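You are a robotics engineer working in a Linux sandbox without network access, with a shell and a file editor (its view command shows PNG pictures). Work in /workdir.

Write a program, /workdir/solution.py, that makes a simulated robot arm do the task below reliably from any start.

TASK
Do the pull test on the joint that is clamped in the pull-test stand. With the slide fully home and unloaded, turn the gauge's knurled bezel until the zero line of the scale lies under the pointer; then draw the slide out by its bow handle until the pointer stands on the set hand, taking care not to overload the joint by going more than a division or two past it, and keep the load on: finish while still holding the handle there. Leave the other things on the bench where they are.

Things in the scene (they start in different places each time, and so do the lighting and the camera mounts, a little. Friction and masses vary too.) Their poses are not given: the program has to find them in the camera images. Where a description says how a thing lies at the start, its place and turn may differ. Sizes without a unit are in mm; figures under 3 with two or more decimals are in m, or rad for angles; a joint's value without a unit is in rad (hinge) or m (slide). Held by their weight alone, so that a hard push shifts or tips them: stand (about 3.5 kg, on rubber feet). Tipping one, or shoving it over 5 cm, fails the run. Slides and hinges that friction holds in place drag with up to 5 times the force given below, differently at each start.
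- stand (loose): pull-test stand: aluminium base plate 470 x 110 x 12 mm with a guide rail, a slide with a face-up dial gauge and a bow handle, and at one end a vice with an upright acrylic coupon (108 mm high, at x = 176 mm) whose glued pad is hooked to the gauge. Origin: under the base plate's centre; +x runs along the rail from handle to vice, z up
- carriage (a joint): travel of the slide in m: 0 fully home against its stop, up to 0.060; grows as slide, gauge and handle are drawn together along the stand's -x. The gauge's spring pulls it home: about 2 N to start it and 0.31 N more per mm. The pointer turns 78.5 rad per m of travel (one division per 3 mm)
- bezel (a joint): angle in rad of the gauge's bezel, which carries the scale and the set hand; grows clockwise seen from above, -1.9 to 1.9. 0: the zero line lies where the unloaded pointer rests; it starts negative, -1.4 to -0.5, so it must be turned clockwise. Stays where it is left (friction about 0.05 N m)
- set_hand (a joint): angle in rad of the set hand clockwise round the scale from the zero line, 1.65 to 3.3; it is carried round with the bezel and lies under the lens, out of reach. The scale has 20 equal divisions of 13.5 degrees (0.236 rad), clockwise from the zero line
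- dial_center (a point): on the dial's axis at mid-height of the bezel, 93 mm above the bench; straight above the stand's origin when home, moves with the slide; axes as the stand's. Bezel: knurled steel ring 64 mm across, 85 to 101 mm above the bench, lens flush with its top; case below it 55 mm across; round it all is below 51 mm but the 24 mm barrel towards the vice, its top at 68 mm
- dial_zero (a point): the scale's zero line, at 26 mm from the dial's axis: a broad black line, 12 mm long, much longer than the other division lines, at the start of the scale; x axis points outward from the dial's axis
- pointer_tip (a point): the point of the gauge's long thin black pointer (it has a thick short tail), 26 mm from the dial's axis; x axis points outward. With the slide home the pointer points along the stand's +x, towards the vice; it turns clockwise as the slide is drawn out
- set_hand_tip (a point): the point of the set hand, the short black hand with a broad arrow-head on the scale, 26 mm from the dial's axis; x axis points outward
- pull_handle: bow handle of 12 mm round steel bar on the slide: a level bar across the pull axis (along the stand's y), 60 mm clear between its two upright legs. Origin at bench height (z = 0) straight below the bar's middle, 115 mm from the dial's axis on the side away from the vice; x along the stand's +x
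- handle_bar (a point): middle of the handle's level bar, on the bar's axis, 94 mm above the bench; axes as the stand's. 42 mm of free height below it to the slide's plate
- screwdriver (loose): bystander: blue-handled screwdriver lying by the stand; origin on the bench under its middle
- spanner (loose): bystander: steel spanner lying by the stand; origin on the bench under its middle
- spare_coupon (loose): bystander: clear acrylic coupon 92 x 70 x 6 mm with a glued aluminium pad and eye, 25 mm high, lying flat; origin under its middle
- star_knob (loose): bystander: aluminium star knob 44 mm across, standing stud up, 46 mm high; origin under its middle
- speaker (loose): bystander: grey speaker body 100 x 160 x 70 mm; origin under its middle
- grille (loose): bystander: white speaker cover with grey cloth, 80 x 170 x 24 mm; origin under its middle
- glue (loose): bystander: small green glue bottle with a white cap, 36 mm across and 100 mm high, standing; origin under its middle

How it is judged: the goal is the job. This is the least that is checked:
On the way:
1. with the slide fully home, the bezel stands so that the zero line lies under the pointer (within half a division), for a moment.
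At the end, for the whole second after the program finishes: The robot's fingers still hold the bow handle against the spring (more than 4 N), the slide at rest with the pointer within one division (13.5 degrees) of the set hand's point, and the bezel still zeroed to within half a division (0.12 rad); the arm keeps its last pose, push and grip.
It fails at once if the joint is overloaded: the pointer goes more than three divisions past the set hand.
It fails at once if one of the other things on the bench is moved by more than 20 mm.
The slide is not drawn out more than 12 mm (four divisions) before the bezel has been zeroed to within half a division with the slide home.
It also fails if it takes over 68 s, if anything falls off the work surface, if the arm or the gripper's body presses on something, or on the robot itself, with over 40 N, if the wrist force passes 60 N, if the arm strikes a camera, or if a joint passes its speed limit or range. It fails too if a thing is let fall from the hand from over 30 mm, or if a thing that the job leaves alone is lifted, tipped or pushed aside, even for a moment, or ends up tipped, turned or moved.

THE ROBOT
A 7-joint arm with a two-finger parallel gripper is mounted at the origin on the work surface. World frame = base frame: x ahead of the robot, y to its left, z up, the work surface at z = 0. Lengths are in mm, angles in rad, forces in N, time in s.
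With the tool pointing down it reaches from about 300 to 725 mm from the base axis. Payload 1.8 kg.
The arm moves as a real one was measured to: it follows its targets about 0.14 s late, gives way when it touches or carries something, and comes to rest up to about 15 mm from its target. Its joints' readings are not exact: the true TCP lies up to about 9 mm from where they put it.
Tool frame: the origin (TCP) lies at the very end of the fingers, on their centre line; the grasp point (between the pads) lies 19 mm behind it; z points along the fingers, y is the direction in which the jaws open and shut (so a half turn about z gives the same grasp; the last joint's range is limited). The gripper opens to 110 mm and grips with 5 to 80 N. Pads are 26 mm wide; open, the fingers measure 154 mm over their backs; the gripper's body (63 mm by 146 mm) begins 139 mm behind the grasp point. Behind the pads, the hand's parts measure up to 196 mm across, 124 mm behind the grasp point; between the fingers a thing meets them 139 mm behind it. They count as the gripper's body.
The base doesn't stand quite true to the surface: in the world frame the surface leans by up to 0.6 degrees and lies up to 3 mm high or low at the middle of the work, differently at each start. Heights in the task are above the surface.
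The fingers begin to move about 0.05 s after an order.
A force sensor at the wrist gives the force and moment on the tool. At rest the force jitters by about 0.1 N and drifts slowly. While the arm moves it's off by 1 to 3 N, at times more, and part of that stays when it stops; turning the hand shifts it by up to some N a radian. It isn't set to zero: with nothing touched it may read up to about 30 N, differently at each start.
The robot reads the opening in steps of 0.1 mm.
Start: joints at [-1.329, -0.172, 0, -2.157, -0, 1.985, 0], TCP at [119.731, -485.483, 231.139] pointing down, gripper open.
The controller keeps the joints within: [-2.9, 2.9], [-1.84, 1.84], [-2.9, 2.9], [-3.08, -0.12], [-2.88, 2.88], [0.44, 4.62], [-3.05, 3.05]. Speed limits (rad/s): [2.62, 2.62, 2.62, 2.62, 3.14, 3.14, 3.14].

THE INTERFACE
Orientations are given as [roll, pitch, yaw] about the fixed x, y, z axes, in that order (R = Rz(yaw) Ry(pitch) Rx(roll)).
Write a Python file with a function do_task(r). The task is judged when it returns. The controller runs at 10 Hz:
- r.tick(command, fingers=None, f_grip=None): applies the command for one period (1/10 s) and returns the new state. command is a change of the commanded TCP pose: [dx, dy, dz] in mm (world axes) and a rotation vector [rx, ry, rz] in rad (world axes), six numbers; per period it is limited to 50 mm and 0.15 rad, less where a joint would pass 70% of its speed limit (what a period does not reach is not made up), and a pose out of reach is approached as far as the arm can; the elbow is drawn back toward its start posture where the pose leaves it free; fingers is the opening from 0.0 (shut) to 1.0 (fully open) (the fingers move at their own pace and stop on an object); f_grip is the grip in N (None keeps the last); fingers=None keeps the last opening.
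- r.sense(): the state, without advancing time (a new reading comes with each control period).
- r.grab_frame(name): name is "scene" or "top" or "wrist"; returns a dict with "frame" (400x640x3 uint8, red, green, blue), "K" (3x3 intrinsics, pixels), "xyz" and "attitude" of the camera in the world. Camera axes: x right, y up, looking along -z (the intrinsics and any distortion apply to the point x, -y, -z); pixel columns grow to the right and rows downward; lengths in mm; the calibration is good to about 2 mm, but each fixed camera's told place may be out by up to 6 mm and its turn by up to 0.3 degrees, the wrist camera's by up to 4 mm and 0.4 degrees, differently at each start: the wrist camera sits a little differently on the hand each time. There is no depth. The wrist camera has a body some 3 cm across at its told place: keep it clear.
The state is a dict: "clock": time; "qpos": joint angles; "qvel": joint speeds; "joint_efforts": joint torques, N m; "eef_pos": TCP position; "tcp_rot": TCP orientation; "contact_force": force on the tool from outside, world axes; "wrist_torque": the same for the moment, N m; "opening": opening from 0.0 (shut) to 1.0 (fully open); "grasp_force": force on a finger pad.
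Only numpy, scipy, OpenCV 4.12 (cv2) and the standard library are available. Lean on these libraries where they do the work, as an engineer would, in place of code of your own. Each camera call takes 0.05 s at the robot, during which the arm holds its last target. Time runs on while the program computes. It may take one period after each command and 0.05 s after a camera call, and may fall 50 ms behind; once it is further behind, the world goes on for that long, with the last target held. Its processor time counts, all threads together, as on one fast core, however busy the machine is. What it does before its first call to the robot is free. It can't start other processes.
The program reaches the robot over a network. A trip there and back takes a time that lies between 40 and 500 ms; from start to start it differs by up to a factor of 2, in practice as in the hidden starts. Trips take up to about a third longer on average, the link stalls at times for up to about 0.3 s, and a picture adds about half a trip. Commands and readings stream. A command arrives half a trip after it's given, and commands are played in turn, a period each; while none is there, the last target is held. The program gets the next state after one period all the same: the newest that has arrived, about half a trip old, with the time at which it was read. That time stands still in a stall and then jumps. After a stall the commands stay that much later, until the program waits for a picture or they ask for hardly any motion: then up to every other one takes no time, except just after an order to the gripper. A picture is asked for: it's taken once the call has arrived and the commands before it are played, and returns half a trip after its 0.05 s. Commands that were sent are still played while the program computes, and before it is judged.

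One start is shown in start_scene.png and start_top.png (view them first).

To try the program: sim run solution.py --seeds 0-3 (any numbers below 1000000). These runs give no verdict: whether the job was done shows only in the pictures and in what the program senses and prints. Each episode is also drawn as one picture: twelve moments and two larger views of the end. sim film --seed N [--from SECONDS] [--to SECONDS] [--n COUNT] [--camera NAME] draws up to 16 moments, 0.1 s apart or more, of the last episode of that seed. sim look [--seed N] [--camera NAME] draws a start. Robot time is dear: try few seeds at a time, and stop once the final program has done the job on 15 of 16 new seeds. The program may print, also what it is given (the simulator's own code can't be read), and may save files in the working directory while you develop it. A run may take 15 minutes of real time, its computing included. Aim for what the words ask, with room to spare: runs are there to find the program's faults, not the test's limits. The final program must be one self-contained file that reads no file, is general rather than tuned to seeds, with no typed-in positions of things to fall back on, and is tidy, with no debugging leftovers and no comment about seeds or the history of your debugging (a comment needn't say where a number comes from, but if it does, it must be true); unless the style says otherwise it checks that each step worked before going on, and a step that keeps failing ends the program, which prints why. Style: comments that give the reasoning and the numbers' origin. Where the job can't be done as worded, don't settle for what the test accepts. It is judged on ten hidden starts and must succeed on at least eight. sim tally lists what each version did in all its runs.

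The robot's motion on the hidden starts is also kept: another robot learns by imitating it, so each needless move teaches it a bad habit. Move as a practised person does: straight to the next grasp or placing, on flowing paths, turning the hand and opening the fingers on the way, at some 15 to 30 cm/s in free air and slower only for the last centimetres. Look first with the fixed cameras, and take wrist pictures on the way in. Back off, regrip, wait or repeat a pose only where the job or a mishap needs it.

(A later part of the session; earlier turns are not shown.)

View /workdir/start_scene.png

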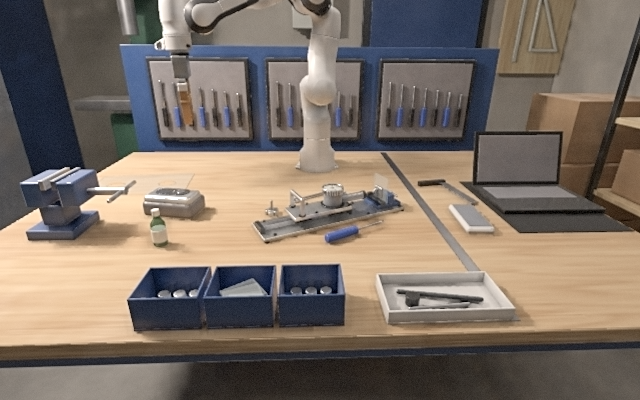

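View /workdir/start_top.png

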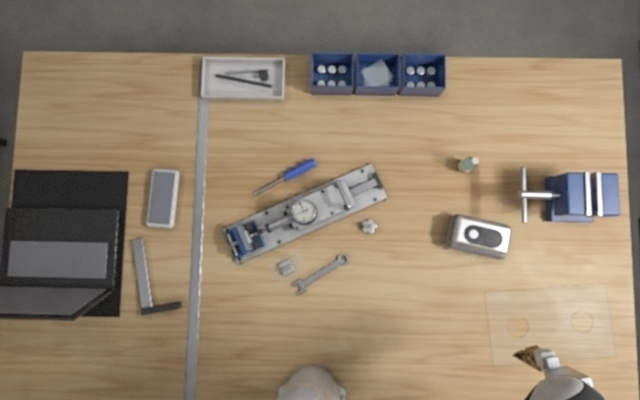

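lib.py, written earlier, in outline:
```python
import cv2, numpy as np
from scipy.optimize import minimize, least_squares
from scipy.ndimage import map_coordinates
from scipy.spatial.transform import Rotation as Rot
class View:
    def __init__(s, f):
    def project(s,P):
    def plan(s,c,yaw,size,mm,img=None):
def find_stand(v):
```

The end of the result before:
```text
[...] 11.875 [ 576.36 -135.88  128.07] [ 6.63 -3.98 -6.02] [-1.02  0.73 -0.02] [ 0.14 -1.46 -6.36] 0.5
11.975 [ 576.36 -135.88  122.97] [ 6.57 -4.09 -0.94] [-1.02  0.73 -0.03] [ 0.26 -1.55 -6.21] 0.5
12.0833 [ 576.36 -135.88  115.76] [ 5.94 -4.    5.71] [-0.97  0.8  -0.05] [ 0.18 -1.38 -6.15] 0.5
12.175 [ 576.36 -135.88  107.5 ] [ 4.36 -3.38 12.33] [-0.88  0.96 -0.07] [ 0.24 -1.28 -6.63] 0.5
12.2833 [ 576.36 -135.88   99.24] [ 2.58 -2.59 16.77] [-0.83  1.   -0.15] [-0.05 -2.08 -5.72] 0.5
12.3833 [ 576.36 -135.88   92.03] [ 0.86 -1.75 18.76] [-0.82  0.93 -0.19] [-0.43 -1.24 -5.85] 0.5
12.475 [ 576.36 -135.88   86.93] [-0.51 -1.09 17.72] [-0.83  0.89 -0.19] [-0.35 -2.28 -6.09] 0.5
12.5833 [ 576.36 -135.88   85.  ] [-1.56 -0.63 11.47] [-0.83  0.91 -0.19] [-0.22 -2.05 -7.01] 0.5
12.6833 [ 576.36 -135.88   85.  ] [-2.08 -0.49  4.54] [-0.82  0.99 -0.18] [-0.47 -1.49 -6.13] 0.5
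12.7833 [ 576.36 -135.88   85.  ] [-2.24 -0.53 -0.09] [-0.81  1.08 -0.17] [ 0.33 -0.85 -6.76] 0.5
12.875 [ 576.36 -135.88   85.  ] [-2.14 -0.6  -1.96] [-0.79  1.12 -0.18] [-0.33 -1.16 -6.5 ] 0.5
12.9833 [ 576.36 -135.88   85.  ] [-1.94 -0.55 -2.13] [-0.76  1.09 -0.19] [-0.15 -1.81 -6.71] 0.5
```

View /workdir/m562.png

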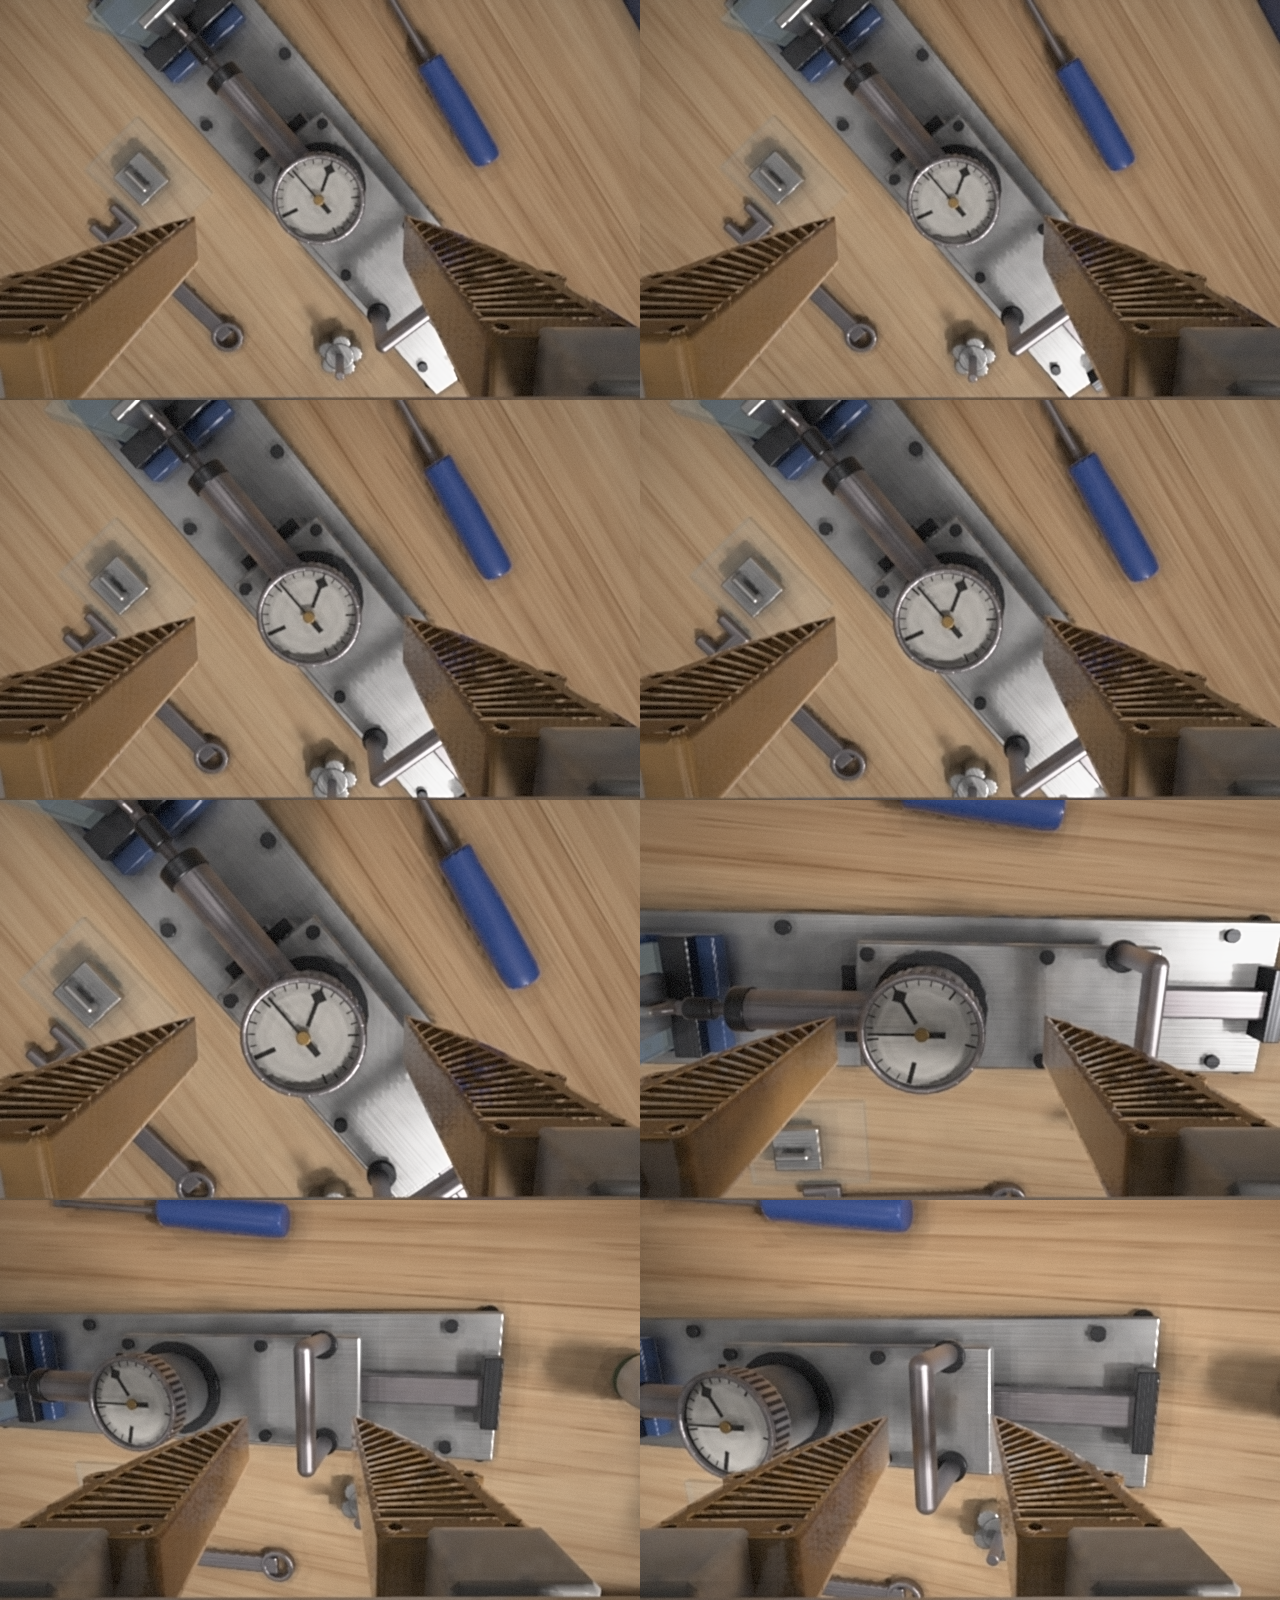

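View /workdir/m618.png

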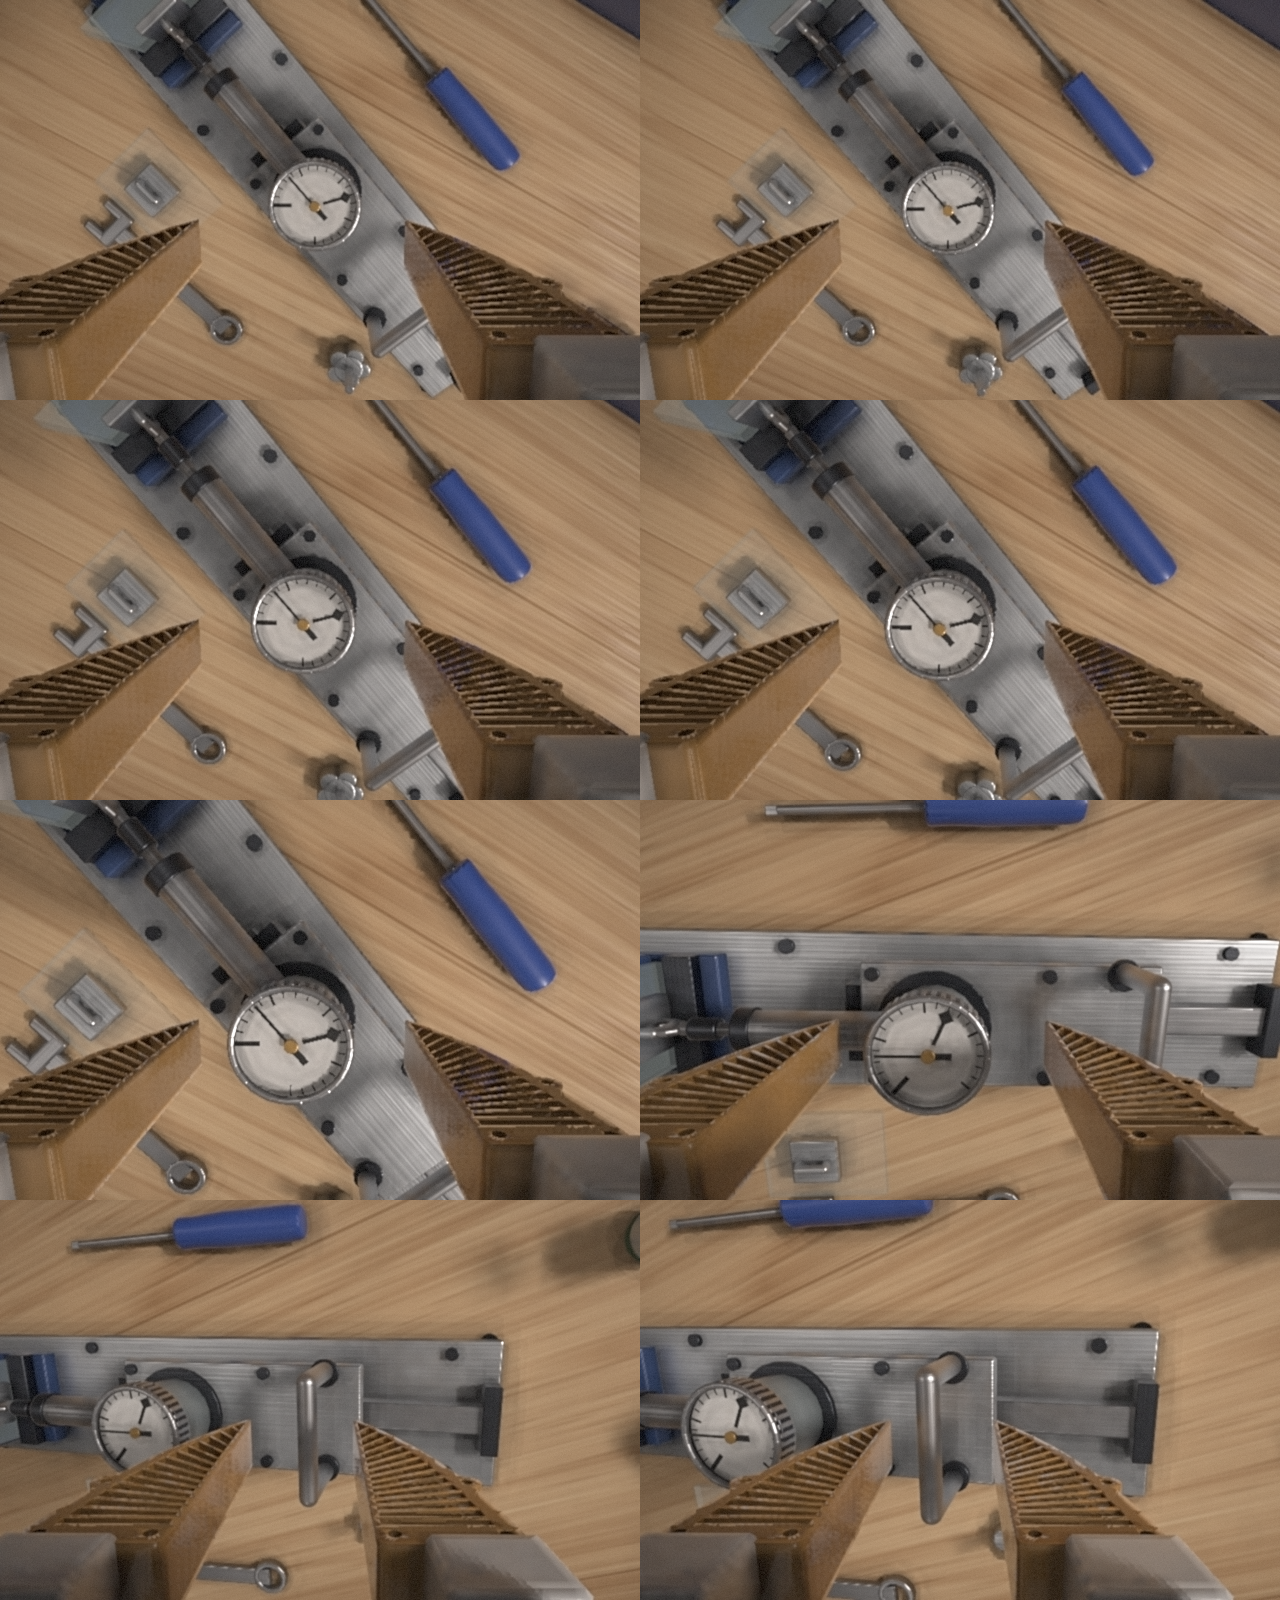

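```bash
cd /workdir; cat > t4.py <<'E'
from lib import *
import pickle
o=[]
for n in (562,618):
    xy,yaw,log,pics=pickle.load(open(f'd/p1_{n}.pkl','rb'))
    for i in (2,3,4,6,7,9):
        v=View(pics[i][1]); im=v.plan([*xy,98],yaw,(450,450),0.2)[::-1].copy()
        cv2.drawMarker(im,(225,225),(255,0,0)); o.append(im)
cv2.imwrite('m.png',np.vstack([np.hstack(o[i:i+3]) for i in (0,3,6,9)])[...,::-1])
E
python3 t4.py
```

View /workdir/m.png

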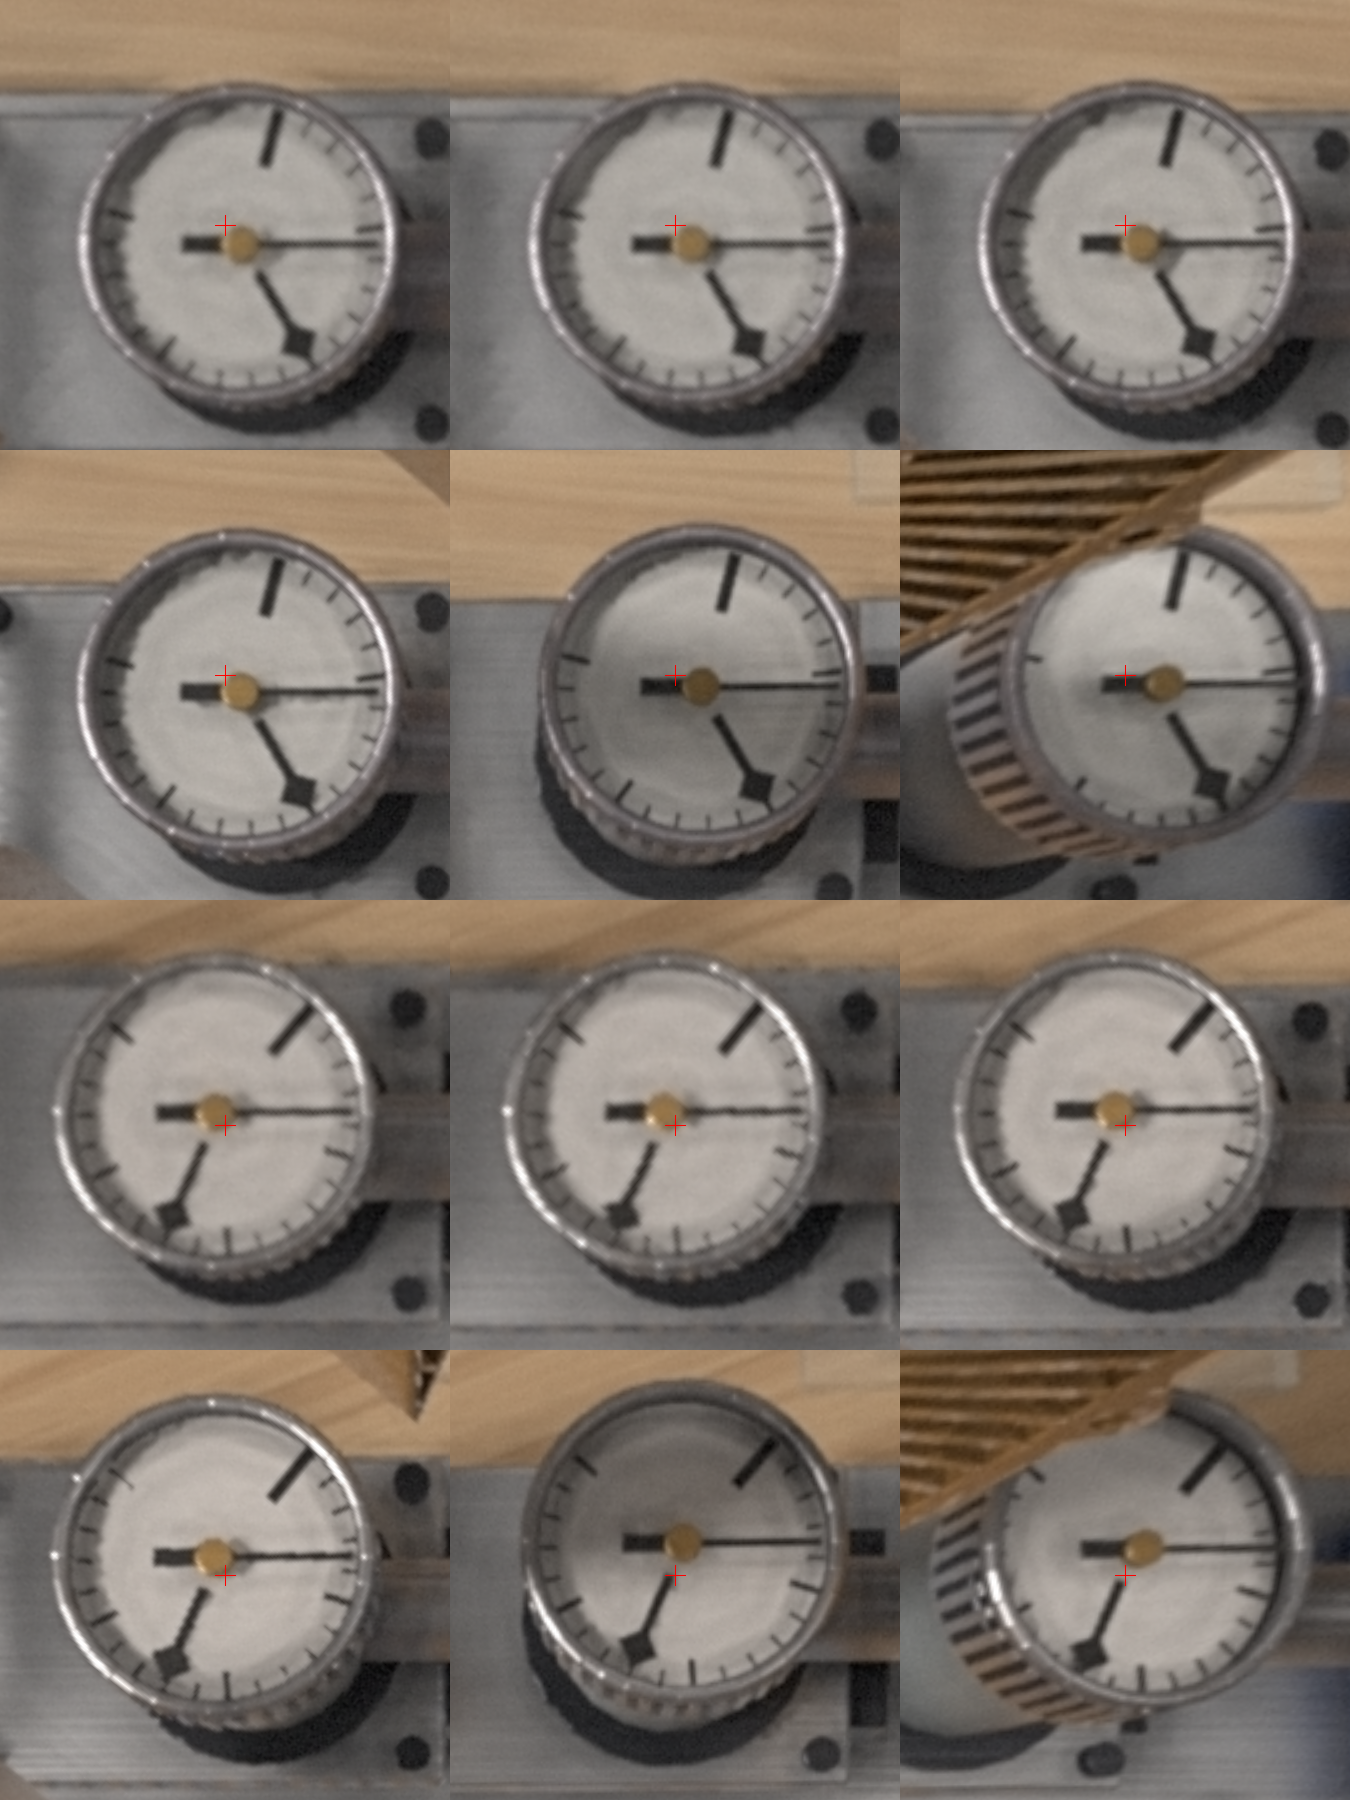

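```bash
cd /workdir; for s in 4 5 6 7 8 9 10 11; do sim look --seed $s --camera wrist; done
cat > t5.py <<'E'
from lib import *
import pickle
o=[]
for n in (562,618):
    xy,yaw,log,pics=pickle.load(open(f'd/p1_{n}.pkl','rb'))
    for i in (1,3):
        _,f,s=pics[i]; v=View(f); R=Rot.from_euler('xyz',s['tcp_rot'])
        im=cv2.resize(v.img[190:340,90:510],None,fx=4,fy=4,interpolation=cv2.INTER_CUBIC)
        for sg in (-1,1):
            P=np.array([[13,sg*75,-50],[13,sg*55,0],[-13,sg*55,0],[-13,sg*55,-50]])
            u=(v.project(R.apply(P)+s['eef_pos'])-[90,190]+.5)*4-.5
            cv2.polylines(im,[u.astype(np.int32)],False,(0,255,0))
        o.append(im)
cv2.imwrite('m.png',np.vstack(o)[...,::-1])
E
python3 t5.py
```

View /workdir/m.png

```text
picture: /workdir/pics/look_9.png
picture: /workdir/pics/look_10.png
picture: /workdir/pics/look_11.png
picture: /workdir/pics/look_12.png
picture: /workdir/pics/look_13.png
picture: /workdir/pics/look_14.png
picture: /workdir/pics/look_15.png
picture: /workdir/pics/look_16.png
```

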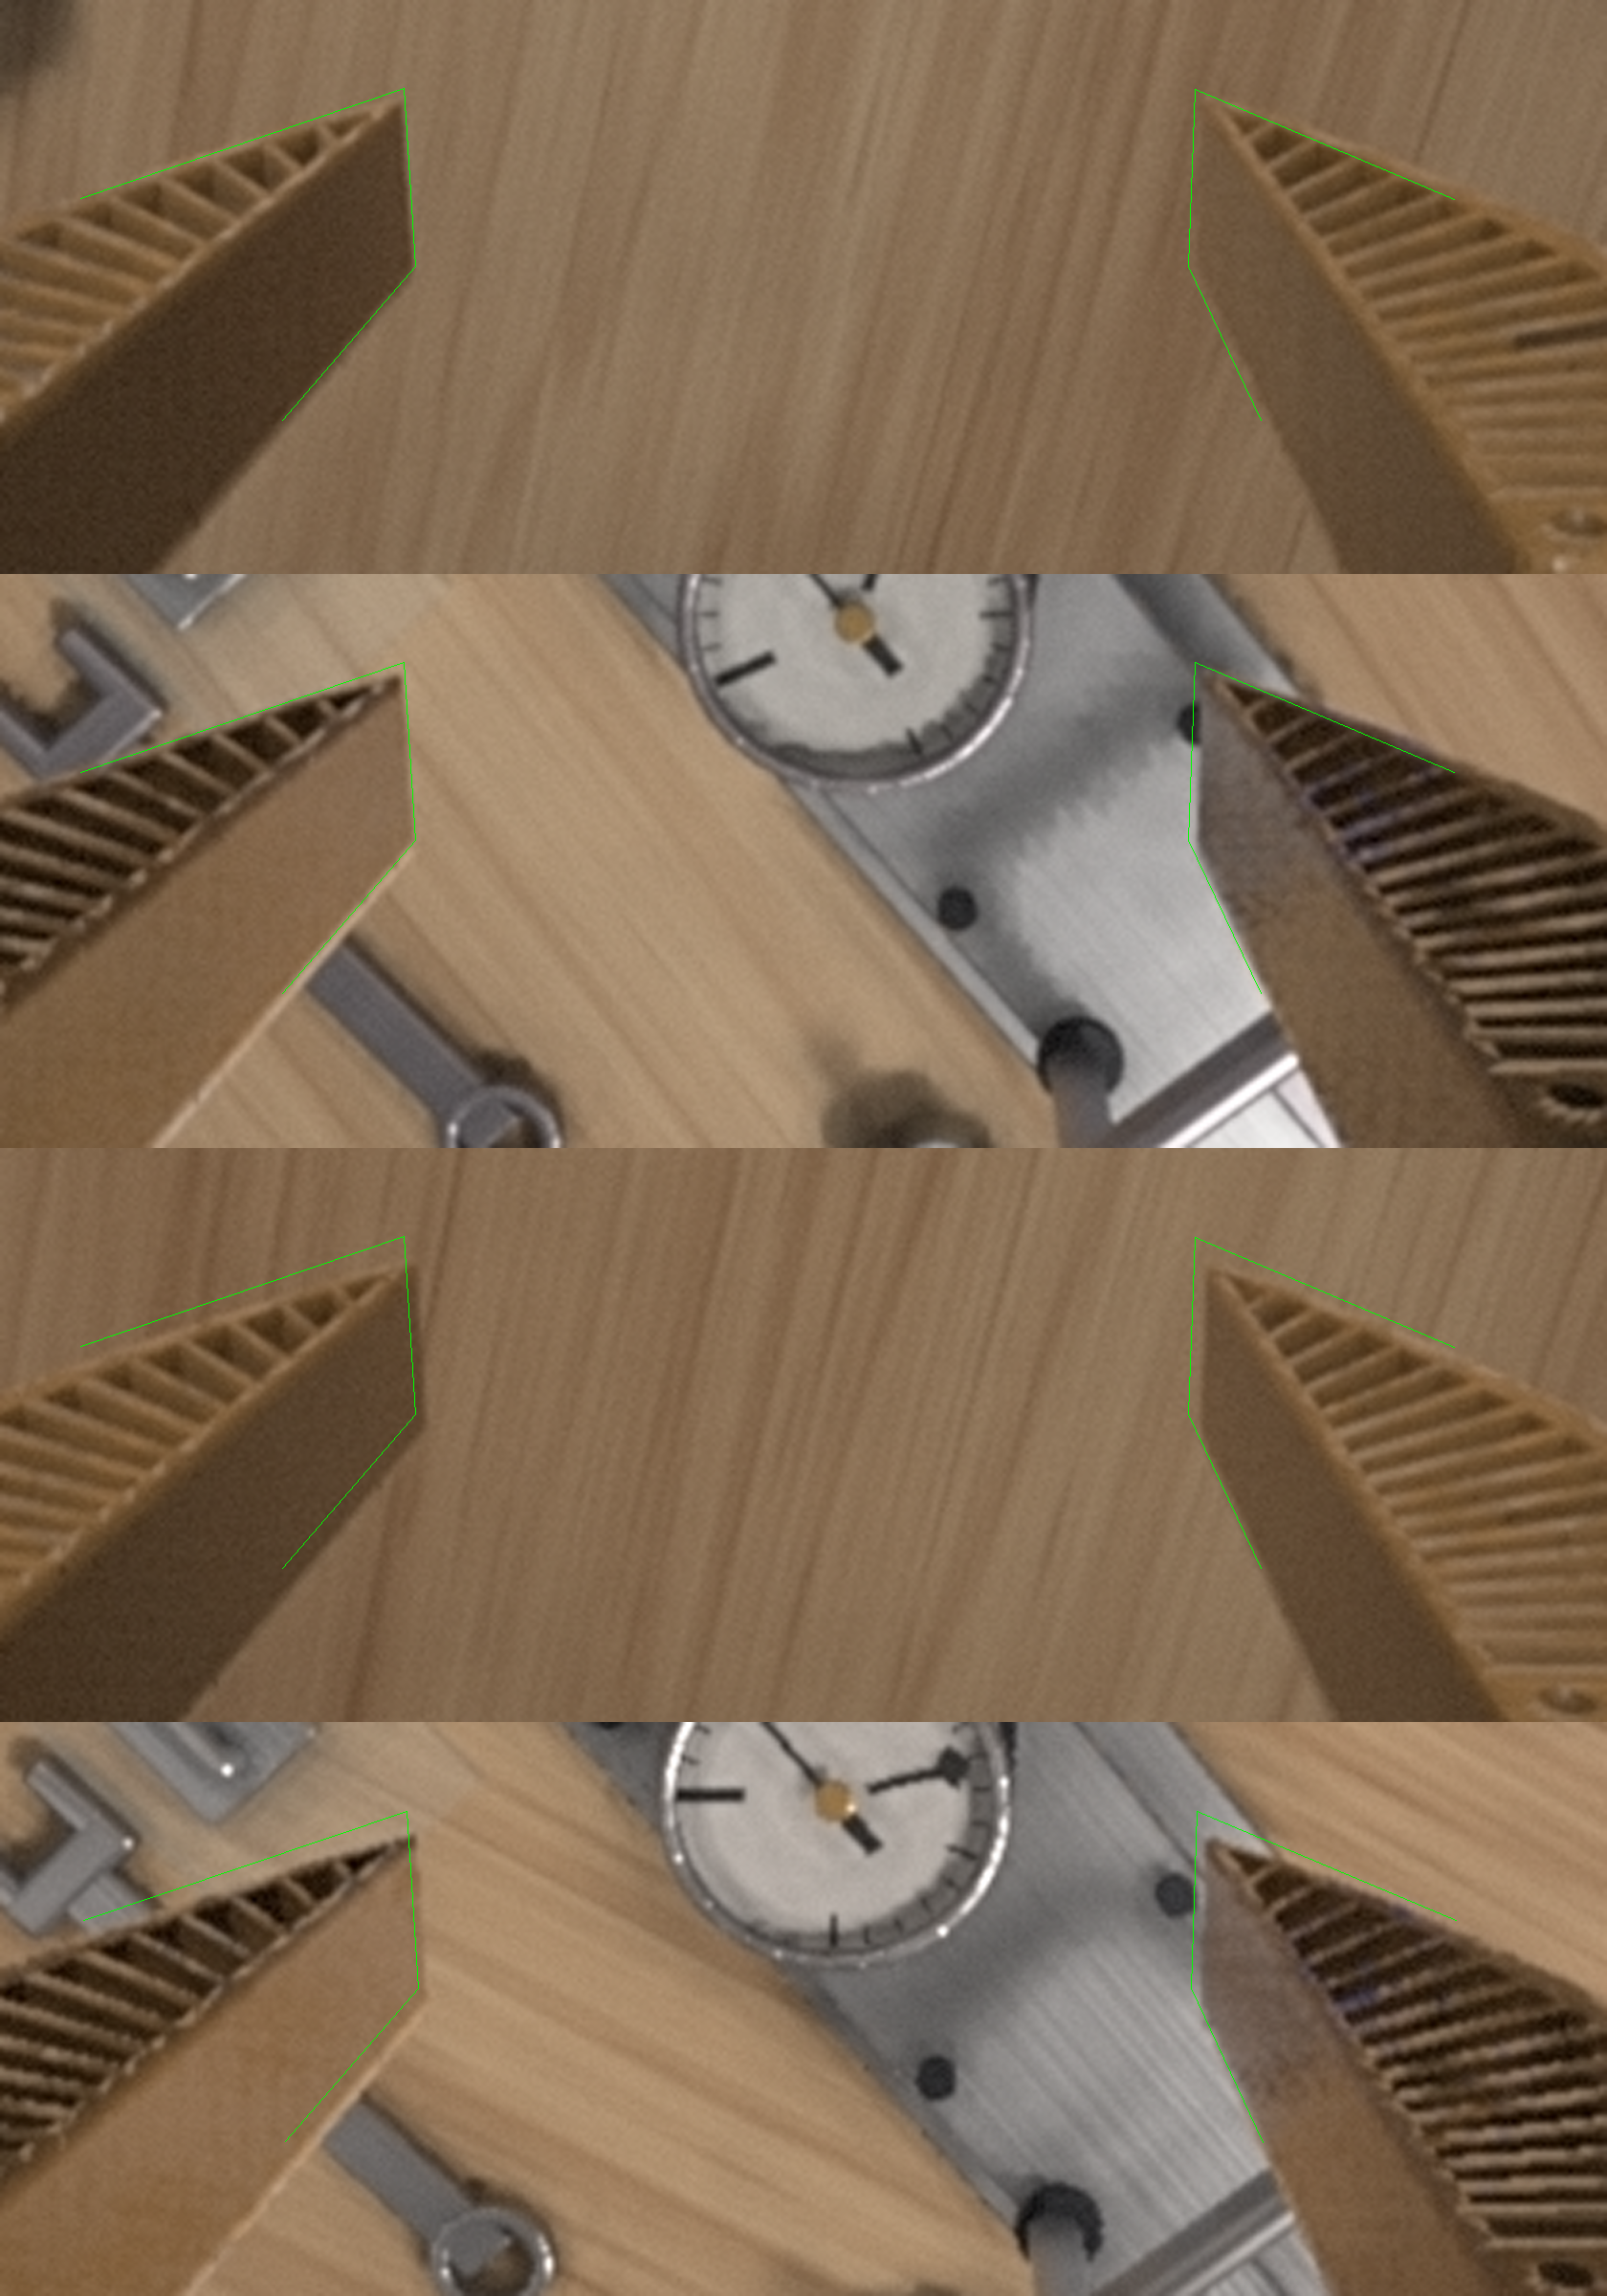

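```bash
cd /workdir; cat > lib2.py <<'E'
from lib import *
def mount_error(v, R, tcp):
    """R, tcp: tool pose"""
    lab=cv2.GaussianBlur(cv2.cvtColor(v.img,cv2.COLOR_RGB2LAB).astype(np.float32),(0,0),0.8)*np.float32([1,2.5,2.5])
    gx,gy=cv2.Sobel(lab,-1,1,0,scale=1/8),cv2.Sobel(lab,-1,0,1,scale=1/8)
    edges=[]
    for side in (-1,1):
        c=tcp+R.apply([[13,side*75,-50],[13,side*55,0],[-13,side*55,0],[-13,side*55,-50]])
        for a,b in zip(c,c[1:]):
            t=np.diff(v.project([a,b]),axis=0)[0]; t/=np.linalg.norm(t)
            g=np.linalg.norm(gx*np.float32(t[1])-gy*np.float32(t[0]),axis=2)
            edges.append((np.linspace(a,b,22)[1:-1],np.sqrt(g)))
    def score(sh):
        w=R.apply(sh)[:,None]
        return sum(map_coordinates(g,v.project(P-w).T[::-1],order=1).mean(0) for P,g in edges)/6
    best=np.zeros(3)
    for step,n in((1.,6),(.25,4)):
        grid=best+step*np.mgrid[-n:n+1,-n:n+1,-n:n+1].reshape(3,-1).T
        sc=score(grid); best=grid[sc.argmax()]
        if step==1: m=np.median(sc)
    return best,sc.max()/m
DIV=np.radians(13.5)
def bar(u,w,r0,r1,width,soft):
    return np.clip((width/2-abs(w))/soft+.5,0,min(1,width/soft))*np.clip(np.minimum(u-r0,r1-u)/soft+.5,0,1)
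def turn(p,a):
    q=p*np.exp(1j*a); return q.real,q.imag
G=dict(z0=16,z1=28,t0=24,T0=22,dia=22.5,dd=3.7,s0=7,tail=12,hs=1.,hp=2.,hh=3.,tw=.6,Tw=1.,zw=2.4,sw=1.6,pw=1.1,tlw=3.)
def scale(p,a,soft):
    r=abs(p); th=(-np.angle(p)-a+.7)%(2*np.pi)-.7
    k=np.clip(np.round(th/DIV),0,20); w=r*(th-k*DIV)
    return np.where(k==0,bar(r,w,G['z0'],28,G['zw'],soft),np.where(k%5==0,bar(r,w,G['T0'],28,G['Tw'],soft),bar(r,w,G['t0'],28,G['tw'],soft)))
def sethand(p,a,soft):
    u,w=turn(p,a)
    return np.maximum(bar(u,w,G['s0'],26,G['sw'],soft),np.clip((G['dd']-abs(u-G['dia'])-abs(w))/1.41/soft+.5,0,1))
def pointer(p,a,soft):
    u,w=turn(p,a)
    return np.maximum(bar(u,w,0,27,G['pw'],soft),bar(u,w,-G['tail'],0,G['tlw'],soft))
def read(v,c,yaw,windows,full=False):
    mm=.5;n=201
    im=v.plan(c,yaw,(n,n),mm).astype(np.float32)
    warm=(im[...,0]-im[...,2])/(im[...,0]+im[...,2]+10)
    r=np.hypot(*np.mgrid[-40:41,-40:41])*mm
    hub=r<3.2; face=(r>5)&(r<20)
    k=(hub/hub.sum()-face/face.sum()).astype(np.float32)
    _,sc,_,(i,j)=cv2.minMaxLoc(cv2.matchTemplate(warm,k,cv2.TM_CCORR))
    Rz=Rot.from_euler('z',yaw)
    c=c+Rz.apply([(i-60)*mm,(j-60)*mm,0])
    g=cv2.cvtColor(v.plan(c,yaw,(n,n),mm),cv2.COLOR_RGB2GRAY).astype(np.float32)
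    paper=cv2.morphologyEx(cv2.GaussianBlur(g,(0,0),1),cv2.MORPH_CLOSE,cv2.getStructuringElement(cv2.MORPH_ELLIPSE,(17,17)))
    dark=cv2.GaussianBlur(np.clip(1-g/(paper+1),0,1),(0,0),.7)
    y,x=(np.mgrid[:n,:n]-100)*mm
    p=x+1j*y; m=(abs(p)>5)&(abs(p)<26.5)
    P=p[m]; D=dark[m]
    e=Rz.inv().apply(v.pos-c); eye=e[0]+1j*e[1]
    def layer(q,h): return P+(eye-P)*(q[2]+h)/e[2]-(q[0]+1j*q[1])
    def parts(q,soft): return [f(layer(q,h),a,soft) for f,h,a in zip((scale,sethand,pointer),(-G['hh'],G['hs']-G['hh'],G['hp']-G['hh']),q[3:6])]
    q=np.r_[0,0,0,[np.mean(w) for w in windows],.7]
    soft=1.3
    drawn=[0*D]*3
    for i,f,h in ((2,pointer,G['hp']),(1,sethand,G['hs']),(0,scale,0)):
        A=np.arange(*windows[i],.04); other=np.max(drawn,0); L=layer(q,h-G['hh'])
        err=[np.sum((.7*np.maximum(other[::3],f(L[::3],a,soft))-D[::3])**2) for a in A]
        q[3+i]=A[np.argmin(err)]; drawn[i]=f(L,q[3+i],soft)
    res=least_squares(lambda q:q[6]*np.max(parts(q,soft),0)-D,q,x_scale=[1,1,5,.05,.05,.05,.2],max_nfev=12,ftol=1e-3)
    q=res.x; M=np.max(parts(q,soft),0)
    out=c+Rz.apply(q[:3]),q[3:6],np.corrcoef(M,D)[0,1],sc,q[6]
    if full:
        vis=np.zeros((n,n,3));vis[...,0]=dark;vis[m,1]=M*q[6];vis[...,2]=vis[...,1]
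        return out,vis[::-1][30:-30,30:-30],res.cost
    return out
E
cat > t6.py <<'E'
from lib2 import *
import pickle,time
np.set_printoptions(precision=3,suppress=True,linewidth=200)
o=[]
for n in (562,618):
    xy,yaw,log,pics=pickle.load(open(f'd/p1_{n}.pkl','rb'))
    sh=None
    for i in range(1,10):
        _,f,s=pics[i]; v=View(f)
        CR=Rot.from_euler('xyz',pics[1][2]['tcp_rot']); v1=View(pics[1][1])
        X=CR.inv()*Rot.from_matrix(v1.R); t=CR.inv().apply(v1.pos-pics[1][2]['eef_pos'])
        R=Rot.from_matrix(v.R)*X.inv(); tcp=v.pos-R.apply(t)
        t0=time.process_time()
        if i<8: e=mount_error(v,R,tcp); print('  mount',e,time.process_time()-t0)
        if i==1: sh=e[0];continue
        v.pos+=R.apply(sh)
        t0=time.process_time()
        out,vis,_=read(v,np.r_[xy,99],yaw,[(-1.6,-.3),(.1,3.),(-.2,.2)],True); print(n,i,*out,time.process_time()-t0)
        o.append(cv2.resize(vis,None,fx=3,fy=3))
cv2.imwrite('m.png',np.vstack([np.hstack(o[i:i+4]) for i in (0,4,8,12)])[...,::-1]*255)
for k in [7]+list(range(9,17)):
    v=View(dict(pics[1][1],frame=cv2.imread(f'pics/look_{k}.png')[...,::-1].copy()))
    print(k,mount_error(v,CR,pics[1][2]['eef_pos']))
E
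python3 t6.py
```

View /workdir/m.png

```text
  mount (array([-0.25, -0.75,  4.25]), np.float32(2.1877205)) 0.14069392599999997
  mount (array([-0.5 , -0.5 ,  3.75]), np.float32(2.2426963)) 0.049684400999999934
562 2 [565.807 -89.492 100.857] [-1.316  1.048  0.001] 0.810957690930426 0.21246075630187988 0.6770616276233609 0.07444607199999997
  mount (array([-0.5 , -0.5 ,  3.75]), np.float32(2.2563019)) 0.08900964599999983
562 3 [565.886 -89.382 101.215] [-1.315  1.049  0.002] 0.8180718797937099 0.2111433446407318 0.681216399042009 0.08832605599999988
  mount (array([-0.25, -0.25,  3.  ]), np.float32(2.213589)) 0.09615471399999986
562 4 [565.872 -89.389 100.747] [-1.316  1.046  0.001] 0.8071647639113138 0.227762371301651 0.711822699645402 0.08877447499999991
  mount (array([-0.25, -0.25,  3.  ]), np.float32(2.1840923)) 0.11158982800000006
562 5 [565.882 -89.339 100.634] [-1.318  1.047  0.001] 0.7913137089381244 0.23247936367988586 0.722128384605483 0.0771076799999999
  mount (array([-0.25, -0.25,  3.  ]), np.float32(2.1884751)) 0.10841101900000005
562 6 [566.003 -89.18  101.196] [-1.315  1.043 -0.   ] 0.7777127066447203 0.24226456880569458 0.7561659274217686 0.08136813900000006
  mount (array([-0.75, -0.25,  4.  ]), np.float32(1.8046547)) 0.11180629700000022
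562 7 [565.342 -88.688  99.84 ] [-1.317  1.046 -0.002] 0.9008171228014489 0.24584892392158508 0.6970308609245789 0.0787694000000001
562 8 [565.855 -91.641 102.287] [-1.322  1.048 -0.004] 0.9238258243852902 0.21454910933971405 0.6339671593534781 0.11852461399999958
562 9 [566.189 -92.377 102.452] [-1.324  1.05  -0.001] 0.8594858447294714 0.22840294241905212 0.6584912197026469 0.11334058699999972
  mount (array([ 2.75, -1.5 ,  1.  ]), np.float32(2.453051)) 0.1113604269999997
  mount (array([ 2.75, -1.5 ,  0.  ]), np.float32(2.201838)) 0.08698620700000026
618 2 [618.244 -26.195 104.024] [-0.863  1.987 -0.007] 0.8732957656924607 0.22739370167255402 0.6810541784806776 0.09875691100000017
  mount (array([ 2.75, -1.75,  0.5 ]), np.float32(2.1503704)) 0.10559393999999989
618 3 [618.263 -26.228 104.315] [-0.866  1.992 -0.006] 0.8586027046313212 0.22411075234413147 0.6855782352783336 0.12031573400000006
  mount (array([ 2.5 , -1.5 ,  0.75]), np.float32(2.0960724)) 0.11444648600000029
618 4 [618.065 -26.069 103.713] [-0.865  1.985 -0.007] 0.8762031038957548 0.23756751418113708 0.706601501556704 0.10195052999999987
  mount (array([ 2.25, -1.25,  1.  ]), np.float32(2.0393019)) 0.10491290999999991
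618 5 [618.207 -25.96  104.834] [-0.863  1.985 -0.004] 0.8740110230611974 0.24234607815742493 0.7118487791588343 0.11979490399999992
  mount (array([ 2.25, -1.25,  1.  ]), np.float32(2.0848377)) 0.11226428599999982
618 6 [617.692 -25.93  103.398] [-0.863  1.982 -0.008] 0.8747905013082274 0.25776711106300354 0.728373058997626 0.10456281
  mount (array([ 2.25, -1.  ,  3.  ]), np.float32(1.8620132)) 0.10381114999999985
618 7 [617.646 -25.439 103.617] [-0.864  1.987 -0.007] 0.900197567395766 0.256141722202301 0.7229918065545321 0.10545701900000015
618 8 [617.85  -29.768 105.384] [-0.861  2.002 -0.006] 0.9160593847762647 0.22635559737682343 0.6538930198130388 0.10963030799999984
618 9 [617.634 -31.637 106.669] [-0.863  2.006 -0.002] 0.8822290340810504 0.24196544289588928 0.6929164831489398 0.10646643900000008
7 (array([ 2.25, -1.75,  3.5 ]), np.float32(2.464096))
9 (array([-0.75, -1.  , -1.25]), np.float32(1.9380479))
10 (array([-3.25, -1.75,  0.25]), np.float32(1.8855448))
11 (array([ 0.75, -1.75,  4.5 ]), np.float32(2.2035592))
12 (array([0.75, 0.25, 2.25]), np.float32(2.116096))
13 (array([1.25, 0.75, 1.5 ]), np.float32(2.1812618))
14 (array([-0.25, -2.5 ,  2.75]), np.float32(2.2868884))
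15 (array([2.25, 2.  , 0.  ]), np.float32(2.4588788))
16 (array([ 3.  , -2.25,  0.25]), np.float32(2.455922))
[ WARN:0@2.054] global loadsave.cpp:1063 imwrite_ Unsupported depth image for selected encoder is fallbacked to CV_8U.
```

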